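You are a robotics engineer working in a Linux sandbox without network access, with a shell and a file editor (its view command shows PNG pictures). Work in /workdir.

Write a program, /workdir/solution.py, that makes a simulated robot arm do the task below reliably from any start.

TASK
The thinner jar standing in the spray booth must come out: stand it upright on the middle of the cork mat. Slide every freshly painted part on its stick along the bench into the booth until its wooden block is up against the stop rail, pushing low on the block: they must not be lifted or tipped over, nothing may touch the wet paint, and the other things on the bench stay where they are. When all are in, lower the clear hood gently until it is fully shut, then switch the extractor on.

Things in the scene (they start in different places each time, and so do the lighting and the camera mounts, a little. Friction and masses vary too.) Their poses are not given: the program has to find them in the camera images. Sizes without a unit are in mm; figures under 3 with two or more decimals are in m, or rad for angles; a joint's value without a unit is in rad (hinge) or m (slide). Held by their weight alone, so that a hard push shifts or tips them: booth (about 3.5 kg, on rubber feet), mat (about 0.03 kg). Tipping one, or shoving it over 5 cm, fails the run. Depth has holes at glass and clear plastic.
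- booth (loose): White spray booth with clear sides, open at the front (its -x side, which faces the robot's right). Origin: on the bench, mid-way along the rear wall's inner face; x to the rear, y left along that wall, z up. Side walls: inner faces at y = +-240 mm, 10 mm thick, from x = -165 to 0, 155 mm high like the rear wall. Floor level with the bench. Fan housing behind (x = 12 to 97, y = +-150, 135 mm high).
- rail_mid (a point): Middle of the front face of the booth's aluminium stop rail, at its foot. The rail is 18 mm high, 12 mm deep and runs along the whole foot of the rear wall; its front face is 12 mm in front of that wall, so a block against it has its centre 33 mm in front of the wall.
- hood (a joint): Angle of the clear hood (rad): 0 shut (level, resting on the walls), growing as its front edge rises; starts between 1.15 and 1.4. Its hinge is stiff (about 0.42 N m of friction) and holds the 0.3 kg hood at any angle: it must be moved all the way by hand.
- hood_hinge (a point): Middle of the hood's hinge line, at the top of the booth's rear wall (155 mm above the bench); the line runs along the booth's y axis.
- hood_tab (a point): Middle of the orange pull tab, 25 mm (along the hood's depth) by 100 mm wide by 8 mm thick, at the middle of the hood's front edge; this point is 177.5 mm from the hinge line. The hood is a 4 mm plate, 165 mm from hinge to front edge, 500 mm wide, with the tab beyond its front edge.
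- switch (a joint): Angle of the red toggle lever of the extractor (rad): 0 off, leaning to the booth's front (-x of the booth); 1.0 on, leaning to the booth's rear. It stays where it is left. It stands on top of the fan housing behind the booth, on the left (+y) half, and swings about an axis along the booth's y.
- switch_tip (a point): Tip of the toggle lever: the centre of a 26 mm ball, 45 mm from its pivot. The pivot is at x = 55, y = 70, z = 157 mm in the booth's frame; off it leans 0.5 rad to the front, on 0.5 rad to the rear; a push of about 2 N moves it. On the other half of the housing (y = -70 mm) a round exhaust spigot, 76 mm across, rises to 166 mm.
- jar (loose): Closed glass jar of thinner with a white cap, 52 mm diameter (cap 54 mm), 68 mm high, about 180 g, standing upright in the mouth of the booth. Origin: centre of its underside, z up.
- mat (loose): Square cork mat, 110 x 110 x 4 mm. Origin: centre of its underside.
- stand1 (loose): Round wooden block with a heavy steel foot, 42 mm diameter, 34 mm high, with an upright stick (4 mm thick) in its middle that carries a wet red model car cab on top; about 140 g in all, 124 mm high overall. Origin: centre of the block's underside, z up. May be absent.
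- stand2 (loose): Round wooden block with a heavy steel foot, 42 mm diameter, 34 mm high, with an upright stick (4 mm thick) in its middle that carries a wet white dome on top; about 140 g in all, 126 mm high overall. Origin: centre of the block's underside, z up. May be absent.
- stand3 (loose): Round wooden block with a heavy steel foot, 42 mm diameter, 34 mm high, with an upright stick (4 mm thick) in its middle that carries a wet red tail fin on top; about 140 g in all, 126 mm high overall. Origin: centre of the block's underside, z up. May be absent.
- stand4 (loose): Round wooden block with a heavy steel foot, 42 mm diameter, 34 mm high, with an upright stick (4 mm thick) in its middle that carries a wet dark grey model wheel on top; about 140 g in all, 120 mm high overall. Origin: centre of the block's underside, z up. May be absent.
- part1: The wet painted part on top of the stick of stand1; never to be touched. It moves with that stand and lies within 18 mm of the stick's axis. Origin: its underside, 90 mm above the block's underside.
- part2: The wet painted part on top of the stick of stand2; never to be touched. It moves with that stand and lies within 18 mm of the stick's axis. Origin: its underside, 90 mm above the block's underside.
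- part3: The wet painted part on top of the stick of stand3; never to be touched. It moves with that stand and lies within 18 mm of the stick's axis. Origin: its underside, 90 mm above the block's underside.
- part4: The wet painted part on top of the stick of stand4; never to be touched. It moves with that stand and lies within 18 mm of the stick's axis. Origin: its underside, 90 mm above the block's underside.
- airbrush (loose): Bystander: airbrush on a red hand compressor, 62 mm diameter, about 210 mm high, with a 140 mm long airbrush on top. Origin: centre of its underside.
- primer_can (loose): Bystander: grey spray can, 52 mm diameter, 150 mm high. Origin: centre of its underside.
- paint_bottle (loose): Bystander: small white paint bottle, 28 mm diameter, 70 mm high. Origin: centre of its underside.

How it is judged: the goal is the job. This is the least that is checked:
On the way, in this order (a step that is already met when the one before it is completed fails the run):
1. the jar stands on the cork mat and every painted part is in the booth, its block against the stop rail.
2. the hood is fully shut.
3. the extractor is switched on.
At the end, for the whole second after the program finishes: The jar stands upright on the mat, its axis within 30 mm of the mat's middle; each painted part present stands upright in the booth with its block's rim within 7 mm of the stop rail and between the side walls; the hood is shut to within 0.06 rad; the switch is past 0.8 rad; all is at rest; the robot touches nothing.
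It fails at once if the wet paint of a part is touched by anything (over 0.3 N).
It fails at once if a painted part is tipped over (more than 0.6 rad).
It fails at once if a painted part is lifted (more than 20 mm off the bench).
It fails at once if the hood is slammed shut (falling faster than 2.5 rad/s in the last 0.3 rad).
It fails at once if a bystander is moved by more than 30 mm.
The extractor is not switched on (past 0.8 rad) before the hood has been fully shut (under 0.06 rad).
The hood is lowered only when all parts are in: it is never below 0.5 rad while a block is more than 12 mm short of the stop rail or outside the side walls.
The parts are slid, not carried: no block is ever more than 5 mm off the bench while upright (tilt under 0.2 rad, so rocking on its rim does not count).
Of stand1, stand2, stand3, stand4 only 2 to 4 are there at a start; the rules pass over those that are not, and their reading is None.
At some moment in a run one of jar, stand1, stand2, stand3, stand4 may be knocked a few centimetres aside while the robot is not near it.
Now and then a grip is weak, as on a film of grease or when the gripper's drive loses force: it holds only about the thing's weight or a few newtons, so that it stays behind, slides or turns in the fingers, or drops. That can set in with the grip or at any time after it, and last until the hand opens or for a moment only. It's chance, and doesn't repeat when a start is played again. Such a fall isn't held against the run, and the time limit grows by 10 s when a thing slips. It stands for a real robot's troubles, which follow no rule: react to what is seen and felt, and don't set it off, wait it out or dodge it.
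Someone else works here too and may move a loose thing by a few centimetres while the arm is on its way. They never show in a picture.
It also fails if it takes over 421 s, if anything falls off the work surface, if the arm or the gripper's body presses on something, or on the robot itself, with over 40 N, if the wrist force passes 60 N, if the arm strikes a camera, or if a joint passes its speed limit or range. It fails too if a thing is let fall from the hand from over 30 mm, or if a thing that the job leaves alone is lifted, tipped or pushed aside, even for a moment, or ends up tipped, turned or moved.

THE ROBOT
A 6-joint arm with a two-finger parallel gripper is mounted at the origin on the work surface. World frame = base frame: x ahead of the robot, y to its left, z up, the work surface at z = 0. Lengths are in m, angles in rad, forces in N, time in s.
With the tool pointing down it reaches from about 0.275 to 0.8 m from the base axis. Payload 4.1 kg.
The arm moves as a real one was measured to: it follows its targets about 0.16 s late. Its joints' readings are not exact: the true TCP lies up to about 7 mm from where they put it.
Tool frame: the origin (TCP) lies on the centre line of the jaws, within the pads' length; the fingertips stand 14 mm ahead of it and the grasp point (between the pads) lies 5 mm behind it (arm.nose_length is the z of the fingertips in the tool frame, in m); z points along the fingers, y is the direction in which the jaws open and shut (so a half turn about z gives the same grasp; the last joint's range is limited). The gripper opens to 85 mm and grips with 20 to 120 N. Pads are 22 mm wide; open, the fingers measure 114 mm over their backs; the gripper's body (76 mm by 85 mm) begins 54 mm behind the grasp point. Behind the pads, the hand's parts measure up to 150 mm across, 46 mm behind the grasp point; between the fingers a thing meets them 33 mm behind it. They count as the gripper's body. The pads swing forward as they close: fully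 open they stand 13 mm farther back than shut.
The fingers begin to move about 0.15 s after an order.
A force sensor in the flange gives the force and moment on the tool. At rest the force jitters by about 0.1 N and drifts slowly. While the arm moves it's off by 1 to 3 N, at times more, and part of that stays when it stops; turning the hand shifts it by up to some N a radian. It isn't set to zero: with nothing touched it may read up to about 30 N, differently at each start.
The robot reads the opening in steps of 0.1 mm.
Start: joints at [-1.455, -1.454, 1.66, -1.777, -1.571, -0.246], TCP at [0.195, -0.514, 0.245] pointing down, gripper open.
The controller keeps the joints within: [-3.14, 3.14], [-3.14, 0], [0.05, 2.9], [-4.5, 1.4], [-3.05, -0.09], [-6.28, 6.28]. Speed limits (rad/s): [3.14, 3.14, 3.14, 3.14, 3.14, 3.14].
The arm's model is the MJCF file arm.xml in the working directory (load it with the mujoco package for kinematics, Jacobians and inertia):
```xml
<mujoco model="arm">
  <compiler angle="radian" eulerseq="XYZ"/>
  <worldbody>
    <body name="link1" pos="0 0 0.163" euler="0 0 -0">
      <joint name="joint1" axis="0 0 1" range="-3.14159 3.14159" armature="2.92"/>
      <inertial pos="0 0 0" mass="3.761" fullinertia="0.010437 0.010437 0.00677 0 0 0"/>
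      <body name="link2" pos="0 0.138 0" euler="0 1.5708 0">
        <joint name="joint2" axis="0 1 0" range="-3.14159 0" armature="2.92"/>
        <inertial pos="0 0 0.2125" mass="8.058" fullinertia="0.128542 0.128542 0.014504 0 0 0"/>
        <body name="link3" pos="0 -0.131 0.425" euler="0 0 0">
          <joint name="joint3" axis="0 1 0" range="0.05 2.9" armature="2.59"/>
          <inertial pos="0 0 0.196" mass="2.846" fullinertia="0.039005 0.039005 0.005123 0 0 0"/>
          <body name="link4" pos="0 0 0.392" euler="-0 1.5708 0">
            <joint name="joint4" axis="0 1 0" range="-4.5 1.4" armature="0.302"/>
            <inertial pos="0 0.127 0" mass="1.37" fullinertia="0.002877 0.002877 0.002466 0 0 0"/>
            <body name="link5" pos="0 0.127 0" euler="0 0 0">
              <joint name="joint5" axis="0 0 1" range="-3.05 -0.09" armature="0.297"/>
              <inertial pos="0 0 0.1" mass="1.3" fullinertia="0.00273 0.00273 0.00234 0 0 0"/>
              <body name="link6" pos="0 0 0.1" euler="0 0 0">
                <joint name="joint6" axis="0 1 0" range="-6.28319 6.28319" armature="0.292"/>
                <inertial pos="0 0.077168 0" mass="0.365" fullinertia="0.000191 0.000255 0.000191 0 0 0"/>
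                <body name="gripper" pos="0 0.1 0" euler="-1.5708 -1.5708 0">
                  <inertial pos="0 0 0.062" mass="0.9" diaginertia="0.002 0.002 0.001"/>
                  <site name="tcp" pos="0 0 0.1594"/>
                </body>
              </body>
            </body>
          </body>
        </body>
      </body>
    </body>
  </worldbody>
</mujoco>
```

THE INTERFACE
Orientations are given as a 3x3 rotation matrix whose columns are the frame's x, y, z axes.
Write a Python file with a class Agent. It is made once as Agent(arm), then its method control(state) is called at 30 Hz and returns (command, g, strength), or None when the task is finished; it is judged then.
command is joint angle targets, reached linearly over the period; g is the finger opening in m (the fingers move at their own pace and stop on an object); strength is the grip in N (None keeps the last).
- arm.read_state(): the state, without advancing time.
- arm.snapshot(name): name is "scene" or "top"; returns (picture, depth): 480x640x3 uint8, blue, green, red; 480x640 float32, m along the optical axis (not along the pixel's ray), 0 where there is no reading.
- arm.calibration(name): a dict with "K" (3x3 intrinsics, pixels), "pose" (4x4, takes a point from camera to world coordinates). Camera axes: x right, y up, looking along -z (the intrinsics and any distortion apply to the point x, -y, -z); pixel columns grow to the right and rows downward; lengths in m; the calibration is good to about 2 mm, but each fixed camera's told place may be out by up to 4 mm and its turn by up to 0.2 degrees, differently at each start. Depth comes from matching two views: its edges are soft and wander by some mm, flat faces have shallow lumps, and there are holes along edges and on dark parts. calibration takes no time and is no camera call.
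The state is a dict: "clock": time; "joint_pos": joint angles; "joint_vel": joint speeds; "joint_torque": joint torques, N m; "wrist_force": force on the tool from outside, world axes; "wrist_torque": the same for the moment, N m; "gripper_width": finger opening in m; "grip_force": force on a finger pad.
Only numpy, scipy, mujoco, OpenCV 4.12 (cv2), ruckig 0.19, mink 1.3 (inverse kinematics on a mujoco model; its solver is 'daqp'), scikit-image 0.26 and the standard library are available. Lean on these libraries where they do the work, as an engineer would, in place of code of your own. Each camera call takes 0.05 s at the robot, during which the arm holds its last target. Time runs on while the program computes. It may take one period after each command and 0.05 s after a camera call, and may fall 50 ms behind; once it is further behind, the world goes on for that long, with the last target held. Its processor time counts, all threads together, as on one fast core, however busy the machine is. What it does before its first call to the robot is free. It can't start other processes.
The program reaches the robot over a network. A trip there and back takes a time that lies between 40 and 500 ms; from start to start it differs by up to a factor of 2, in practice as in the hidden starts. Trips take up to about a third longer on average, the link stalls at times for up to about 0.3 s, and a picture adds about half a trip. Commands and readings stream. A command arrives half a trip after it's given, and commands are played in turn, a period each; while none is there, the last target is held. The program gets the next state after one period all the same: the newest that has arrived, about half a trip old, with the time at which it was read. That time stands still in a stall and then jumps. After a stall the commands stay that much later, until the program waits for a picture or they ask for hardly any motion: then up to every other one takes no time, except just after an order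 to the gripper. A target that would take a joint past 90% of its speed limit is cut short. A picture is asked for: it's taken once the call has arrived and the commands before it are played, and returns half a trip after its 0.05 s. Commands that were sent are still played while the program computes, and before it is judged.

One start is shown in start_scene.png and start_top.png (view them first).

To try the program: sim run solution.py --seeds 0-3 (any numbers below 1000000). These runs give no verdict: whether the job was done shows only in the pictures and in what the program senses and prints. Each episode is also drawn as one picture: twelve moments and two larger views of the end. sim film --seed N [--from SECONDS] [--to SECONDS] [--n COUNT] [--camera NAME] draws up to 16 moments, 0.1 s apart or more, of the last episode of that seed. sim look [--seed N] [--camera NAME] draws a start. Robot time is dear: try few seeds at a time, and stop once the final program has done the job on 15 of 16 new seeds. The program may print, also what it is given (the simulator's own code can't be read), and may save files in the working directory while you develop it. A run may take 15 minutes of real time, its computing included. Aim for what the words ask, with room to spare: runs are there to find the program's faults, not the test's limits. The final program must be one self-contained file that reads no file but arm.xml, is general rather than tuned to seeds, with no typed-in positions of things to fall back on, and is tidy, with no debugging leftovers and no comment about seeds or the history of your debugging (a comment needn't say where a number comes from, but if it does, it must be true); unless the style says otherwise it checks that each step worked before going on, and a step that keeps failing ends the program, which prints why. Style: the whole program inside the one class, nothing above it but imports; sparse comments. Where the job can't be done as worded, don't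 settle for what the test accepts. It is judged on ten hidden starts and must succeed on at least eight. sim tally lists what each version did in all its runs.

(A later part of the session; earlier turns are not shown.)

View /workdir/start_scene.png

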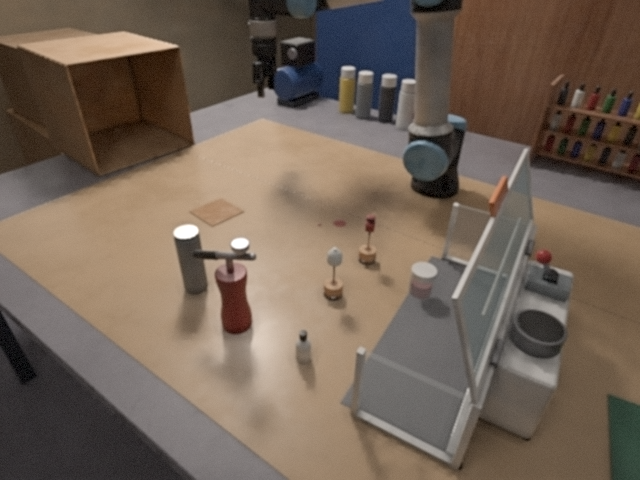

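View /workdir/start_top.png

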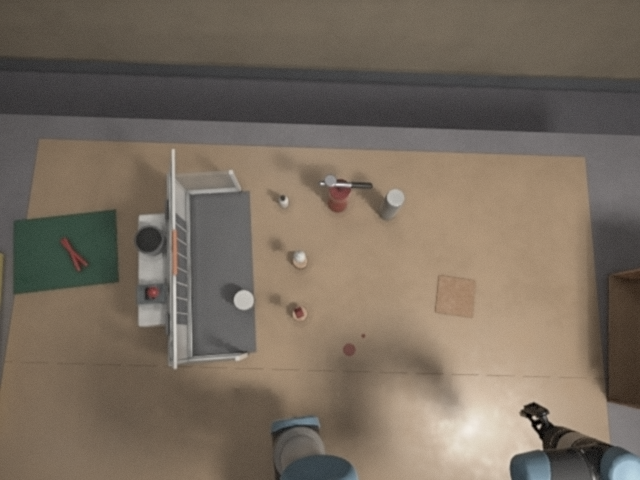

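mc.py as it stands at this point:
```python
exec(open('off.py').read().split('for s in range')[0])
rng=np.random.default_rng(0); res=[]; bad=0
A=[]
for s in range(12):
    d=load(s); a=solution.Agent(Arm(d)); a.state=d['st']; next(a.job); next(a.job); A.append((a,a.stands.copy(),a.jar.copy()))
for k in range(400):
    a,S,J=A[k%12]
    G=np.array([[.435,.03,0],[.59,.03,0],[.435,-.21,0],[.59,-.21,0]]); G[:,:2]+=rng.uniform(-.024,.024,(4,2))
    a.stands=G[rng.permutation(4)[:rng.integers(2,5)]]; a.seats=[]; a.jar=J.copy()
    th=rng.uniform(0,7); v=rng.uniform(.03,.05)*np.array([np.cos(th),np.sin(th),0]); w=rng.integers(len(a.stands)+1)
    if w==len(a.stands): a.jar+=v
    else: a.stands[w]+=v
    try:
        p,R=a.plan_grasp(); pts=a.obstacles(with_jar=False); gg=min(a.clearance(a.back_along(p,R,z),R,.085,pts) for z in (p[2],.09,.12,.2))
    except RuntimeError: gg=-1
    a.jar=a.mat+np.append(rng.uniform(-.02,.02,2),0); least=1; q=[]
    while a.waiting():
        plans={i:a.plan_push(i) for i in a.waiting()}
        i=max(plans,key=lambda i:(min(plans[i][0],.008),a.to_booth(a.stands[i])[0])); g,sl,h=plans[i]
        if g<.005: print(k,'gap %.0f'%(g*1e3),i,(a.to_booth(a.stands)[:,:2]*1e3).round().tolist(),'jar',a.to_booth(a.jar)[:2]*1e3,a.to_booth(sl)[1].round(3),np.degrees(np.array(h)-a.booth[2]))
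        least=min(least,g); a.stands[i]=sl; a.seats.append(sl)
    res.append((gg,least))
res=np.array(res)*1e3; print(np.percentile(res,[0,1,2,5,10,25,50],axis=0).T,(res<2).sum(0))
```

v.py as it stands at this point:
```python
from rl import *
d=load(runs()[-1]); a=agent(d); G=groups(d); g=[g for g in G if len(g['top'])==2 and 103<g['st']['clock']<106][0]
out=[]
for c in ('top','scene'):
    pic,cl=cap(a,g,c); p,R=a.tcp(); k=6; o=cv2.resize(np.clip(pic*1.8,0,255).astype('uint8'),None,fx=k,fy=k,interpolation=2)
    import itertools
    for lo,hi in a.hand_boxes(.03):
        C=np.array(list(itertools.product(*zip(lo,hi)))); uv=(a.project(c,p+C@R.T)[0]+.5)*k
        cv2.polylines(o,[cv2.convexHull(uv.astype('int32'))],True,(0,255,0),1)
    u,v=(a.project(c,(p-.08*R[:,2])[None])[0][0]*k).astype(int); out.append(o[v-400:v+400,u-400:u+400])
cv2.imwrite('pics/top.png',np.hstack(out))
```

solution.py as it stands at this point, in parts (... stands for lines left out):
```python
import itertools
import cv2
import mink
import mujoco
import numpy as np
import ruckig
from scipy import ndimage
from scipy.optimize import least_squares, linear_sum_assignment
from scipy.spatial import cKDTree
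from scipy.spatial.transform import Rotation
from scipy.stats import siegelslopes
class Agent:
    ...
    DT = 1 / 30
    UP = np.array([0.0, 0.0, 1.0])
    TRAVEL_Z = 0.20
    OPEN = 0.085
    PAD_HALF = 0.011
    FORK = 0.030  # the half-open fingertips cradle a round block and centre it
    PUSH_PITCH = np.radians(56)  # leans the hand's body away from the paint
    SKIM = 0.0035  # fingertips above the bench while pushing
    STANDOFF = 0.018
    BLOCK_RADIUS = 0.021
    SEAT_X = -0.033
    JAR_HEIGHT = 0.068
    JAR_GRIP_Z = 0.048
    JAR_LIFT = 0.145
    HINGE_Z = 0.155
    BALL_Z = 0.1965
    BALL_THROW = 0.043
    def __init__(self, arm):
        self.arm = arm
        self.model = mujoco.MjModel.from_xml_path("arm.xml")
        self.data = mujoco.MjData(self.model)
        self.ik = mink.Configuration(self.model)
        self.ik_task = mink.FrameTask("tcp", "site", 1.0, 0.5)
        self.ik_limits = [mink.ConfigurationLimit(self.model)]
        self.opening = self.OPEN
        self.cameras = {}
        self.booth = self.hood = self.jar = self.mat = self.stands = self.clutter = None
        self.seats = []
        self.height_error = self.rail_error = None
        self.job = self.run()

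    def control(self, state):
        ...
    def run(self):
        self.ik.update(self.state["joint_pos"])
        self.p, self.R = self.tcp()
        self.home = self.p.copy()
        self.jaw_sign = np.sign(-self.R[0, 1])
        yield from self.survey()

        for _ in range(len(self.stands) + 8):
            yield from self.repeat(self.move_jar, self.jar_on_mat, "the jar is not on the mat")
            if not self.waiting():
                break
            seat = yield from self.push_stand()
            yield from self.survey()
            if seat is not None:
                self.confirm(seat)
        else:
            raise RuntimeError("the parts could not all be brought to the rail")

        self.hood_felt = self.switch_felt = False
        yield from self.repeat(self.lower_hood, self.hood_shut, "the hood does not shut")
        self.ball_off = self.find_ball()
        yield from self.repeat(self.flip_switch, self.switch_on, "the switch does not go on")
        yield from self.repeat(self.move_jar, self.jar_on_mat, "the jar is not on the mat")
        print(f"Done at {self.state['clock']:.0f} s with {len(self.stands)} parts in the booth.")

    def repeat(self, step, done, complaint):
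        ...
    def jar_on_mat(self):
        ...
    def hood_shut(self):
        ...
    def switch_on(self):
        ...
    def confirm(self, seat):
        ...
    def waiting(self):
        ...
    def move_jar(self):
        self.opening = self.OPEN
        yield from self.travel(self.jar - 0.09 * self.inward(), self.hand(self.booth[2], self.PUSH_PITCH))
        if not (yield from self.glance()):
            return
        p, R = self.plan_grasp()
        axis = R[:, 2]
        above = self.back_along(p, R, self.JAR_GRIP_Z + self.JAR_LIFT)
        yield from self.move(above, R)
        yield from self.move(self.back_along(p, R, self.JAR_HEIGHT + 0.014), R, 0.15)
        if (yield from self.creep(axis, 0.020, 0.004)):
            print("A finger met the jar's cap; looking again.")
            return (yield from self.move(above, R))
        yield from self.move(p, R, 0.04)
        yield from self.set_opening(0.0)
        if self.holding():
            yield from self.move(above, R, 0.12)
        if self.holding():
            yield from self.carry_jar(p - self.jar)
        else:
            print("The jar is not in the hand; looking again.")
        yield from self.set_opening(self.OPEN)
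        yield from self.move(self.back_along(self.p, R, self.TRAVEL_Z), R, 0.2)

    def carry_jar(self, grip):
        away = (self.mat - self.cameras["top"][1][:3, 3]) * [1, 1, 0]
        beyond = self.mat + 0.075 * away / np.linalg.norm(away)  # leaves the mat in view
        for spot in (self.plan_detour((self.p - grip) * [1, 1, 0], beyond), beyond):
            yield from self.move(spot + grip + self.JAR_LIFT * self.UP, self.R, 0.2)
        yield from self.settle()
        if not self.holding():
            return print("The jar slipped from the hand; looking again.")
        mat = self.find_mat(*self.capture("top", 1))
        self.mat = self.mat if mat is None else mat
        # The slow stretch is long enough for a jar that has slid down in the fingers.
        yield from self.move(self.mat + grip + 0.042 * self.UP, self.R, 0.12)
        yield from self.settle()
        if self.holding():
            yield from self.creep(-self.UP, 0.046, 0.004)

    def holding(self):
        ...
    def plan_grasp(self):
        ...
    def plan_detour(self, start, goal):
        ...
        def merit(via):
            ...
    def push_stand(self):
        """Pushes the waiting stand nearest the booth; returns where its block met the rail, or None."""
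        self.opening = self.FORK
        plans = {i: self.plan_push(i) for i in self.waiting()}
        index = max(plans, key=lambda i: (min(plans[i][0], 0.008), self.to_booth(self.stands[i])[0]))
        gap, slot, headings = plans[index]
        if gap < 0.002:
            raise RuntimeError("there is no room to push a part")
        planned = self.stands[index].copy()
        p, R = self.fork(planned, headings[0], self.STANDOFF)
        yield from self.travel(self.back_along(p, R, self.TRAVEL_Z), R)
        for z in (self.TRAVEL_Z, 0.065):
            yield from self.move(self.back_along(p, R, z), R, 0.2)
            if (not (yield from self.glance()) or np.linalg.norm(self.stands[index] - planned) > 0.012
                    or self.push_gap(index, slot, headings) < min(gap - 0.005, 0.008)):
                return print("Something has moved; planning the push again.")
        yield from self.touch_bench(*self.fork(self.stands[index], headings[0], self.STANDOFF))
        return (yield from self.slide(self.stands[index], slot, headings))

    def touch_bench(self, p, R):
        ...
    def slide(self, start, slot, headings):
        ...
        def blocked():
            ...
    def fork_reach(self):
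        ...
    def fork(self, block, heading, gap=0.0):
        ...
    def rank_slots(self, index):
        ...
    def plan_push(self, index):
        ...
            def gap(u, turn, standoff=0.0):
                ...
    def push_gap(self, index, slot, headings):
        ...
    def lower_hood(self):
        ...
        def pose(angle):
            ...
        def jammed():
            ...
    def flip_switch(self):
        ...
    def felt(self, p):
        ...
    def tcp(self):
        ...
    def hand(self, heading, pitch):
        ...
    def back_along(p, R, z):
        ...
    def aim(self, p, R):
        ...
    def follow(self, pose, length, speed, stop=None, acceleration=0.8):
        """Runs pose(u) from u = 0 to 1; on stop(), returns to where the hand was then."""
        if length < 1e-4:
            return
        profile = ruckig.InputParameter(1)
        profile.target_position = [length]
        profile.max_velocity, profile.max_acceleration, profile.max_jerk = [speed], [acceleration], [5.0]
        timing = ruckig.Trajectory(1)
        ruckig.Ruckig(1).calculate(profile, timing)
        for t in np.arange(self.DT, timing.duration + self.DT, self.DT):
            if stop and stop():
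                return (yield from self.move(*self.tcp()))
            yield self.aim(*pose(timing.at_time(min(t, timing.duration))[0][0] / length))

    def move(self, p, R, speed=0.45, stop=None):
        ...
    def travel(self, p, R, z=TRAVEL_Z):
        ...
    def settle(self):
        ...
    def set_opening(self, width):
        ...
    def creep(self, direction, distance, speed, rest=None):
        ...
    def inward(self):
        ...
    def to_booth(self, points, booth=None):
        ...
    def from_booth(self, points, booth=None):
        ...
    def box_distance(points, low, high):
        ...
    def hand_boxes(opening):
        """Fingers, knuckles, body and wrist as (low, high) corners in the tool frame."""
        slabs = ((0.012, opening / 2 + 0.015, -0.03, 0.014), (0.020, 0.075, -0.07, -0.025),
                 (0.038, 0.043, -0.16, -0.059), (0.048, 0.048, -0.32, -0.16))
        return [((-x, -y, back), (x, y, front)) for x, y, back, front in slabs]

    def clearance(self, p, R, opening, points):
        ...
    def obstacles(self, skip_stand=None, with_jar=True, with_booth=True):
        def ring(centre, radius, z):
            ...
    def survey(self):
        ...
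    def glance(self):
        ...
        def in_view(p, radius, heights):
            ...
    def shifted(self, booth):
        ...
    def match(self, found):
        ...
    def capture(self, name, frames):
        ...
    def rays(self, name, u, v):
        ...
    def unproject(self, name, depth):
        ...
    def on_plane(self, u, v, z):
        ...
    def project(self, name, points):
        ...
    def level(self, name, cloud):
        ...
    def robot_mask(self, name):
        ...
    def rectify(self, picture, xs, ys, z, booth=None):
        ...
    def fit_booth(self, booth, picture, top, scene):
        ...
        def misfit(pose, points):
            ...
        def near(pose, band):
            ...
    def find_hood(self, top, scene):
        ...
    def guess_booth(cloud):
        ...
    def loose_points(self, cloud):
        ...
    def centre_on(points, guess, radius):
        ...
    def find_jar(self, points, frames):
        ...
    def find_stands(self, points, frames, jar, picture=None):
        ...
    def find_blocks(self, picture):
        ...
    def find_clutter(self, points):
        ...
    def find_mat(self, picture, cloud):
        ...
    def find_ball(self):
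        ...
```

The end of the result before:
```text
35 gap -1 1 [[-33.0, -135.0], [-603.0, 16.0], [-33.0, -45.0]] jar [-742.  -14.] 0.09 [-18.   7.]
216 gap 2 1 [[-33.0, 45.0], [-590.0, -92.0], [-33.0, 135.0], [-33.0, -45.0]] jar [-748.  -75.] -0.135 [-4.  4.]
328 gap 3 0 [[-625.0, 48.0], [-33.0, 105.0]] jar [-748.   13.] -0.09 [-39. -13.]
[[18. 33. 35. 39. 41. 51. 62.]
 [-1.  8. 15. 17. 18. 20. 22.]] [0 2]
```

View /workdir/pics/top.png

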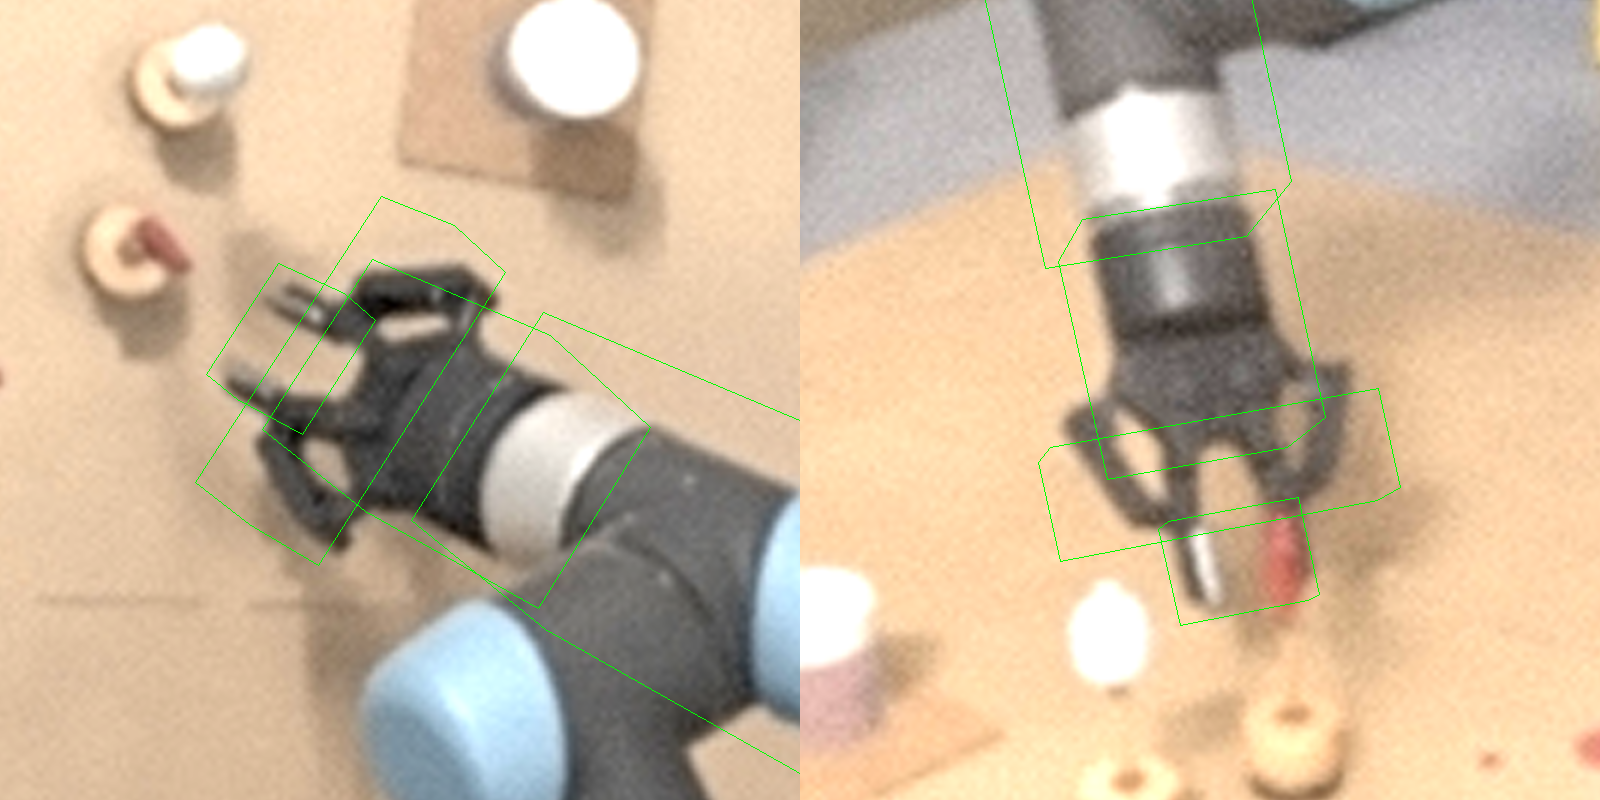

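```bash
cd /workdir; python - <<'E'
exec(open('ed.py').read())
rep('''"""Fingers, knuckles, body and wrist as''','''"""Fingers, links, knuckles, body and wrist as''')
rep('''(0.020, 0.075, -0.07, -0.025),
                 (0.038,''','''(0.020, opening / 2 + 0.033, -0.04, -0.02),
                 (0.020, 0.075, -0.085, -0.04), (0.038,''')
rep('''        self.seats = []
        self.height''','''        self.seats = []
        self.hood_felt = self.switch_felt = False
        self.height''')
rep('''        self.hood_felt = self.switch_felt = False
        yield''','''        yield''')
rep('''            print("A finger met the jar's cap; looking again.")
            return (yield from self.move(above, R))
''','''            print("A finger met the jar's cap; looking again.")
            yield from self.move(above, R)
            return
''')
rep('''            return print("The jar slipped from the hand; looking again.")
''','''            print("The jar slipped from the hand; looking again.")
            return
''')
rep('''                return print("Something has moved; planning the push again.")
''','''                print("Something has moved; planning the push again.")
                return None
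''')
rep('''                return (yield from self.move(*self.tcp()))
''','''                yield from self.move(*self.tcp())
                return
''')
open('solution.py','w').write(s)
s=open('mc.py').read()
rep("    a.jar=a.mat+np","    via=a.plan_detour(a.jar,a.mat); rt=np.vstack([np.linspace(a.jar,via,30),np.linspace(via,a.mat+[0,-.07,0],60)]); rg=np.linalg.norm(rt[:,None]-a.stands,axis=2).min()\n    a.jar=a.mat+np")
rep("(gg,least)","(gg,least,rg)")
open('mc.py','w').write(s)
E
OMP_NUM_THREADS=1 python mc.py; awk 'length>120' solution.py; sed -n 1,290p solution.py
```

```text
35 gap -5 1 [[-33.0, -135.0], [-603.0, 16.0], [-33.0, -45.0]] jar [-742.  -14.] 0.06 [-13.   4.]
216 gap 2 1 [[-33.0, 45.0], [-590.0, -92.0], [-33.0, 135.0], [-33.0, -45.0]] jar [-748.  -75.] -0.135 [-4. -4.]
328 gap 3 0 [[-625.0, 48.0], [-33.0, 105.0]] jar [-748.   13.] -0.09 [-39. -13.]
[[18. 33. 35. 39. 41. 51. 62.]
 [-5.  7. 10. 17. 19. 23. 25.]
 [24. 39. 46. 50. 53. 62. 74.]] [0 2 0]
import itertools

import cv2
import mink
import mujoco
import numpy as np
import ruckig
from scipy import ndimage
from scipy.optimize import least_squares, linear_sum_assignment
from scipy.spatial import cKDTree
from scipy.spatial.transform import Rotation
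from scipy.stats import siegelslopes


class Agent:
    """Clears the jar, pushes the stands into the booth, shuts the hood, switches on."""

    DT = 1 / 30
    UP = np.array([0.0, 0.0, 1.0])
    TRAVEL_Z = 0.20
    OPEN = 0.085
    PAD_HALF = 0.011
    FORK = 0.030  # the half-open fingertips cradle a round block and centre it
    PUSH_PITCH = np.radians(56)  # leans the hand's body away from the paint
    SKIM = 0.0035  # fingertips above the bench while pushing
    STANDOFF = 0.018
    BLOCK_RADIUS = 0.021
    SEAT_X = -0.033
    JAR_HEIGHT = 0.068
    JAR_GRIP_Z = 0.048
    JAR_LIFT = 0.145
    HINGE_Z = 0.155
    BALL_Z = 0.1965
    BALL_THROW = 0.043

    def __init__(self, arm):
        self.arm = arm
        self.model = mujoco.MjModel.from_xml_path("arm.xml")
        self.data = mujoco.MjData(self.model)
        self.ik = mink.Configuration(self.model)
        self.ik_task = mink.FrameTask("tcp", "site", 1.0, 0.5)
        self.ik_limits = [mink.ConfigurationLimit(self.model)]
        self.opening = self.OPEN
        self.cameras = {}
        self.booth = self.hood = self.jar = self.mat = self.stands = self.clutter = None
        self.seats = []
        self.hood_felt = self.switch_felt = False
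        self.height_error = self.rail_error = None
        self.job = self.run()

    def control(self, state):
        self.state = state
        try:
            return next(self.job), self.opening, 30.0
        except StopIteration:
            return None
        except RuntimeError as why:
            print(f"Stopped at {state['clock']:.0f} s: {why}")
            return None

    # ---- the job ----

    def run(self):
        self.ik.update(self.state["joint_pos"])
        self.p, self.R = self.tcp()
        self.home = self.p.copy()
        self.jaw_sign = np.sign(-self.R[0, 1])
        yield from self.survey()

        for _ in range(len(self.stands) + 8):
            yield from self.repeat(self.move_jar, self.jar_on_mat, "the jar is not on the mat")
            if not self.waiting():
                break
            seat = yield from self.push_stand()
            yield from self.survey()
            if seat is not None:
                self.confirm(seat)
        else:
            raise RuntimeError("the parts could not all be brought to the rail")

        yield from self.repeat(self.lower_hood, self.hood_shut, "the hood does not shut")
        self.ball_off = self.find_ball()
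        yield from self.repeat(self.flip_switch, self.switch_on, "the switch does not go on")
        yield from self.repeat(self.move_jar, self.jar_on_mat, "the jar is not on the mat")
        print(f"Done at {self.state['clock']:.0f} s with {len(self.stands)} parts in the booth.")

    def repeat(self, step, done, complaint):
        for _ in range(4):
            if done():
                return
            yield from step()
            yield from self.survey()
        if not done():
            raise RuntimeError(complaint)

    def jar_on_mat(self):
        return np.linalg.norm(self.jar - self.mat) < 0.016

    def hood_shut(self):
        return self.hood_felt and self.hood < 0.12

    def switch_on(self):
        return self.switch_felt and (self.find_ball() - self.ball_off) @ self.inward() > self.BALL_THROW - 0.006

    def confirm(self, seat):
        """Notes a block as seated if it is seen where the hand felt it meet the rail."""
        booth = self.fit_booth(self.booth, self.picture, self.top, self.top[:0])  # same camera as the blocks
        for stand in self.stands:
            if self.to_booth(stand, booth)[0] > self.SEAT_X - 0.009 and np.linalg.norm(stand - seat) < 0.022:
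                self.seats.append(stand.copy())

    def waiting(self):
        return [i for i, stand in enumerate(self.stands)
                if not any(np.linalg.norm(stand - seat) < 0.006 for seat in self.seats)]

    # ---- jar ----

    def move_jar(self):
        self.opening = self.OPEN
        yield from self.travel(self.jar - 0.09 * self.inward(), self.hand(self.booth[2], self.PUSH_PITCH))
        if not (yield from self.glance()):
            return
        p, R = self.plan_grasp()
        axis = R[:, 2]
        above = self.back_along(p, R, self.JAR_GRIP_Z + self.JAR_LIFT)
        yield from self.move(above, R)
        yield from self.move(self.back_along(p, R, self.JAR_HEIGHT + 0.014), R, 0.15)
        if (yield from self.creep(axis, 0.020, 0.004)):
            print("A finger met the jar's cap; looking again.")
            yield from self.move(above, R)
            return
        yield from self.move(p, R, 0.04)
        yield from self.set_opening(0.0)
        if self.holding():
            yield from self.move(above, R, 0.12)
        if self.holding():
            yield from self.carry_jar(p - self.jar)
        else:
            print("The jar is not in the hand; looking again.")
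        yield from self.set_opening(self.OPEN)
        yield from self.move(self.back_along(self.p, R, self.TRAVEL_Z), R, 0.2)

    def carry_jar(self, grip):
        away = (self.mat - self.cameras["top"][1][:3, 3]) * [1, 1, 0]
        beyond = self.mat + 0.075 * away / np.linalg.norm(away)  # leaves the mat in view
        for spot in (self.plan_detour((self.p - grip) * [1, 1, 0], beyond), beyond):
            yield from self.move(spot + grip + self.JAR_LIFT * self.UP, self.R, 0.2)
        yield from self.settle()
        if not self.holding():
            print("The jar slipped from the hand; looking again.")
            return
        mat = self.find_mat(*self.capture("top", 1))
        self.mat = self.mat if mat is None else mat
        # The slow stretch is long enough for a jar that has slid down in the fingers.
        yield from self.move(self.mat + grip + 0.042 * self.UP, self.R, 0.12)
        yield from self.settle()
        if self.holding():
            yield from self.creep(-self.UP, 0.046, 0.004)

    def holding(self):
        return 0.046 < self.state["gripper_width"] < 0.060

    def plan_grasp(self):
        points = self.obstacles(with_jar=False)
        options = []
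        for lean, turn in itertools.product((0, 0.15, 0.3, 0.45), (0, 0.4, -0.4, 0.8, -0.8, 1.3, -1.3)):
            R = self.hand(self.booth[2] + turn, np.pi / 2 - lean)
            p = self.jar + self.JAR_GRIP_Z * self.UP + 0.008 * R[:, 2] * [1, 1, 0]
            gaps = [self.clearance(self.back_along(p, R, z), R, self.OPEN, points) for z in (p[2], 0.12, 0.2)]
            options.append((min(*gaps, 0.035) - 0.02 * lean - 0.005 * abs(turn), min(gaps), p, R))
        _, gap, p, R = max(options, key=lambda option: option[0])
        if gap < 0.003:
            raise RuntimeError("there is no room to grasp the jar")
        return p, R

    def plan_detour(self, start, goal):
        """A corner for the jar's route such that it passes over nothing."""
        stands, clutter = cKDTree(self.stands[:, :2]), cKDTree(self.clutter[:, :2])

        def merit(via):
            route = np.vstack([np.linspace(start, via, 15)[3:], np.linspace(via, goal, 30)])[:, :2]
            gaps = np.minimum(stands.query(route)[0], clutter.query(route)[0] - 0.04).clip(max=0.09)
            return gaps.min() + gaps.mean() - 0.03 * (np.linalg.norm(via - start) + np.linalg.norm(goal - via))

        steps = np.arange(-0.16, 0.161, 0.02)
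        corners = [start + [dx, dy, 0] for dx in steps for dy in steps]
        return max((c for c in corners if self.to_booth(c)[0] < -0.18 and np.linalg.norm(c) > 0.33), key=merit)

    # ---- stands ----

    def push_stand(self):
        """Pushes the waiting stand nearest the booth; returns where its block met the rail, or None."""
        self.opening = self.FORK
        plans = {i: self.plan_push(i) for i in self.waiting()}
        index = max(plans, key=lambda i: (min(plans[i][0], 0.008), self.to_booth(self.stands[i])[0]))
        gap, slot, headings = plans[index]
        if gap < 0.002:
            raise RuntimeError("there is no room to push a part")
        planned = self.stands[index].copy()
        p, R = self.fork(planned, headings[0], self.STANDOFF)
        yield from self.travel(self.back_along(p, R, self.TRAVEL_Z), R)
        for z in (self.TRAVEL_Z, 0.065):
            yield from self.move(self.back_along(p, R, z), R, 0.2)
            if (not (yield from self.glance()) or np.linalg.norm(self.stands[index] - planned) > 0.012
                    or self.push_gap(index, slot, headings) < min(gap - 0.005, 0.008)):
                print("Something has moved; planning the push again.")
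                return None
        yield from self.touch_bench(*self.fork(self.stands[index], headings[0], self.STANDOFF))
        return (yield from self.slide(self.stands[index], slot, headings))

    def touch_bench(self, p, R):
        """Finds the bench's true height under the fork and leaves the fork skimming it."""
        margin = 0.010 if self.height_error is None else 0.005
        yield from self.move(p + (margin - self.SKIM) * self.UP, R, 0.08)
        if not (yield from self.creep(-self.UP, margin + 0.010, 0.003)):
            raise RuntimeError("the fingertips do not feel the bench")
        self.height_error = (self.height_error or 0.0) + self.p[2] - (p[2] - self.SKIM)
        yield from self.move(self.p + self.SKIM * self.UP, R, 0.03)

    def slide(self, start, slot, headings):
        length = np.linalg.norm(slot - start)
        cradled = length > 0.1  # a shorter push may end with the block still on one fingertip
        margin = 0.010 if cradled and self.rail_error is not None else 0.017
        along = (slot - start) / length if length > 0.02 else self.inward()
        stop = slot + ((self.rail_error or 0.0) - margin) * along
        ahead = max((stop - start) @ along, 0.0)
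        yield from self.settle()
        rest = self.state["wrist_force"]

        def blocked():
            return np.linalg.norm(self.state["wrist_force"] - rest) > 12

        if ahead > 0.012:
            yield from self.move(*self.fork(start + 0.012 * along, headings[0]), 0.025, blocked)
            yield from self.follow(
                lambda u: self.fork(start + (0.012 + u * (ahead - 0.012)) * along, np.interp(u, (0, 1), headings)),
                max(ahead, 0.15 * np.ptp(headings)), 0.07, blocked, 0.1)
        else:
            yield from self.move(*self.fork(stop, headings[0]), 0.025, blocked)
        if not blocked() and (yield from self.creep(along, margin + 0.018, 0.002, rest)):
            heading = self.R[:, 2] * [1, 1, 0] / np.cos(self.PUSH_PITCH)
            seat = self.p * [1, 1, 0] + self.fork_reach() * heading
            if cradled:
                self.rail_error = self.to_booth(seat)[0] - self.SEAT_X
        else:
            seat = None
            print("The block did not meet the rail as expected; looking again.")
        yield from self.move(self.p - 0.012 * along, self.R, 0.03)
        yield from self.move(self.back_along(self.p, self.R, self.TRAVEL_Z), self.R, 0.25)
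        return seat

    def fork_reach(self):
        """Level distance from the TCP to the axis of a cradled block."""
        return (self.arm.nose_length * np.cos(self.PUSH_PITCH) + self.PAD_HALF * np.sin(self.PUSH_PITCH)
                + np.sqrt(self.BLOCK_RADIUS ** 2 - (self.FORK / 2) ** 2))

    def fork(self, block, heading, gap=0.0):
        z = self.arm.nose_length * np.sin(self.PUSH_PITCH) + self.PAD_HALF * np.cos(self.PUSH_PITCH)
        z += self.SKIM + (self.height_error or 0.0)
        back = (self.fork_reach() + gap) * np.array([np.cos(heading), np.sin(heading), 0])
        return block - back + z * self.UP, self.hand(heading, self.PUSH_PITCH)

    def rank_slots(self, index):
        """Places along the rail, best first: straight pushes that leave room for the other parts."""
        local = self.to_booth(self.stands)
        if local[index, 0] > -0.13:
            return [local[index, 1]]
        outside = [index] + [i for i in range(len(local)) if i != index and local[i, 0] <= -0.13]
        grid = np.linspace(-0.135, 0.135, 19)
        places = list(local[:, 1])
        cost = 0.0
        for i, y in zip(outside, np.meshgrid(*[grid] * len(outside), indexing="ij", sparse=True)):
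            places[i] = y
            cost = cost + np.arctan2(y - local[i, 1], self.SEAT_X - local[i, 0]) ** 2
        for a, b in itertools.combinations(places, 2):
            cost = cost + 1000 * np.maximum(0.088 - np.abs(a - b), 0) ** 2
        return grid[np.argsort(cost.reshape(len(grid), -1).min(axis=1))[:8]]

    def plan_push(self, index):
        """The least clearance, the block's place at the rail and the hand's first and last heading."""
        start = self.stands[index]
        points = self.obstacles(skip_stand=index)
        plans = []
        for y in self.rank_slots(index):
            slot = self.from_booth([self.SEAT_X, y, 0])
            run = self.to_booth(slot) - self.to_booth(start)
            line = self.booth[2] + np.arctan2(run[1], max(run[0], 0.02))

            def gap(u, turn, standoff=0.0):
                return self.clearance(*self.fork(start + u * (slot - start), line + turn, standoff), self.FORK, points)
```

```bash
cd /workdir; rm data/r_*; time sim run solution.py --seeds 100-107
```

```text
seed 100: ran (184.46 s, 1.23 s of it while the program computed)
  peaks (forces smoothed over 0.04 s; joint_speed as a share of its limit): {'wrist_N': 27.28, 'joint_speed': 0.42}; upsets: ['stand4 knocked at 18.0 s']
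  printed:
    Done at 183 s with 3 parts in the booth.
seed 101: ran (208.44 s, 1.21 s of it while the program computed)
  peaks (forces smoothed over 0.04 s; joint_speed as a share of its limit): {'wrist_N': 18.45, 'joint_speed': 0.47}; upsets: ['jar knocked at 37.6 s']
  printed:
    Done at 207 s with 3 parts in the booth.
seed 102: ran (187.79 s, 1.07 s of it while the program computed)
  peaks (forces smoothed over 0.04 s; joint_speed as a share of its limit): {'wrist_N': 19.8, 'joint_speed': 0.43}; upsets: ['stand2 knocked at 11.6 s', 'mat was moved 26 mm at 21.8 s']
  printed:
    Done at 186 s with 3 parts in the booth.
seed 103: ran (181.71 s, 1.51 s of it while the program computed)
  peaks (forces smoothed over 0.04 s; joint_speed as a share of its limit): {'wrist_N': 20.19, 'joint_speed': 0.43}; upsets: ['mat was moved 18 mm at 22.3 s', 'stand3 knocked at 25.0 s']
  printed:
    Done at 180 s with 3 parts in the booth.
seed 104: ran (217.08 s, 1.1 s of it while the program computed)
  peaks (forces smoothed over 0.04 s; joint_speed as a share of its limit): {'wrist_N': 15.25, 'joint_speed': 0.51}; upsets: ['jar knocked at 38.7 s']
  printed:
    Done at 216 s with 3 parts in the booth.
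seed 105: ran (170.03 s, 0.98 s of it while the program computed)
  peaks (forces smoothed over 0.04 s; joint_speed as a share of its limit): {'wrist_N': 13.15, 'joint_speed': 0.42}; upsets: ['stand2 knocked at 31.1 s', 'mat was moved 29 mm at 45.1 s']
  printed:
    The jar is not in the hand; looking again.
    Done at 169 s with 2 parts in the booth.
seed 106: ran (239.44 s, 2.01 s of it while the program computed)
  peaks (forces smoothed over 0.04 s; joint_speed as a share of its limit): {'wrist_N': 23.48, 'joint_speed': 0.41}; upsets: ['stand1 knocked at 74.3 s']
  printed:
    Done at 238 s with 4 parts in the booth.
seed 107: ran (207.75 s, 1.67 s of it while the program computed)
  peaks (forces smoothed over 0.04 s; joint_speed as a share of its limit): {'wrist_N': 21.61, 'joint_speed': 0.42}; upsets: ['stand1 knocked at 54.7 s']
  printed:
    Done at 206 s with 4 parts in the booth.
seed 100 drawn, picture: /workdir/pics/film_28_100.png
seed 101 drawn, picture: /workdir/pics/film_28_101.png
seed 102 drawn, picture: /workdir/pics/film_28_102.png
seed 103 drawn, picture: /workdir/pics/film_28_103.png
seed 104 drawn, picture: /workdir/pics/film_28_104.png
seed 105 drawn, picture: /workdir/pics/film_28_105.png
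seed 106 drawn, picture: /workdir/pics/film_28_106.png
seed 107 drawn, picture: /workdir/pics/film_28_107.png
8 run

real	7m12.499s
user	0m0.034s
sys	0m0.004s
```

```bash
cd /workdir; sim film --seed 105 --from 13 --to 24 --n 12
cat > ends.py <<'E'
import sys,glob,cv2,numpy as np
o=[]
for s in sys.argv[1:]:
    f=max(glob.glob(f'pics/film_*_{s}.png'),key=lambda f:int(f.split('_')[1])); im=cv2.imread(f)[675:]
    o.append(cv2.putText(np.hstack([cv2.resize(im[110:360,110:480],None,fx=1.6,fy=1.6,interpolation=2),im[50:450,740:1160]]),s,(5,25),0,.8,(0,255,255),2))
cv2.imwrite('pics/top.png',np.vstack([np.hstack(o[i:i+2]) for i in range(0,len(o),2)]))
E
python ends.py $(seq 100 107); ls -t pics | head -3
```

View /workdir/pics/top.png

```text
picture: /workdir/pics/part_2_105.png
top.png
part_2_105.png
film_28_107.png
```

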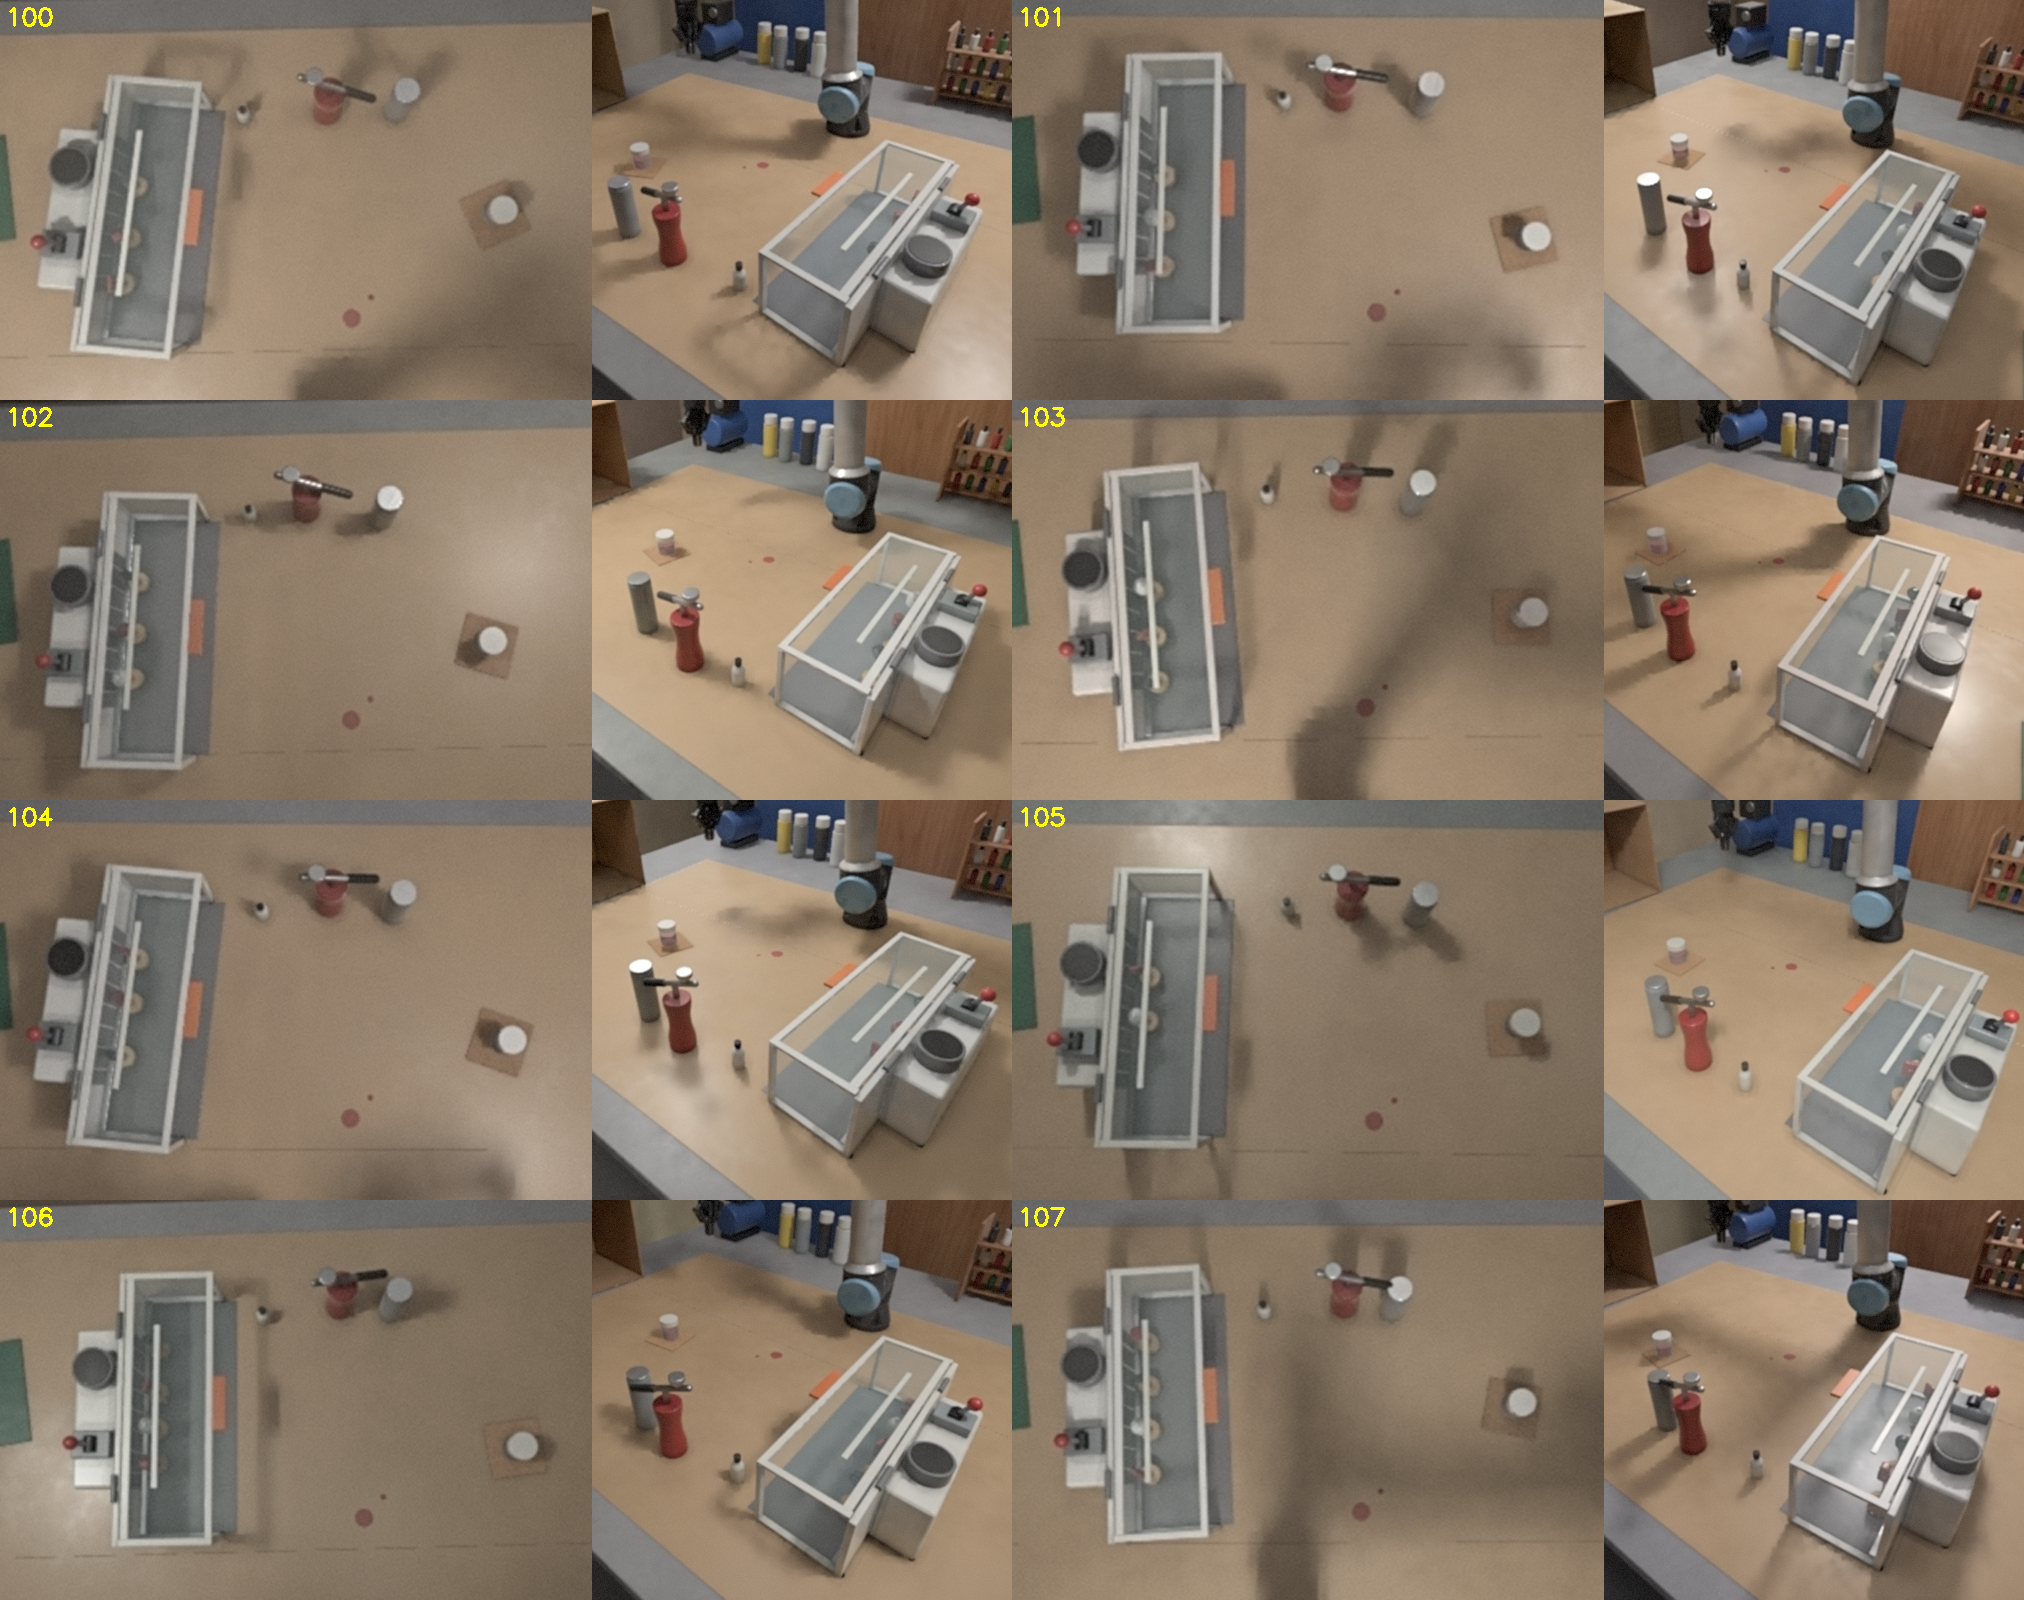

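View /workdir/pics/part_2_105.png

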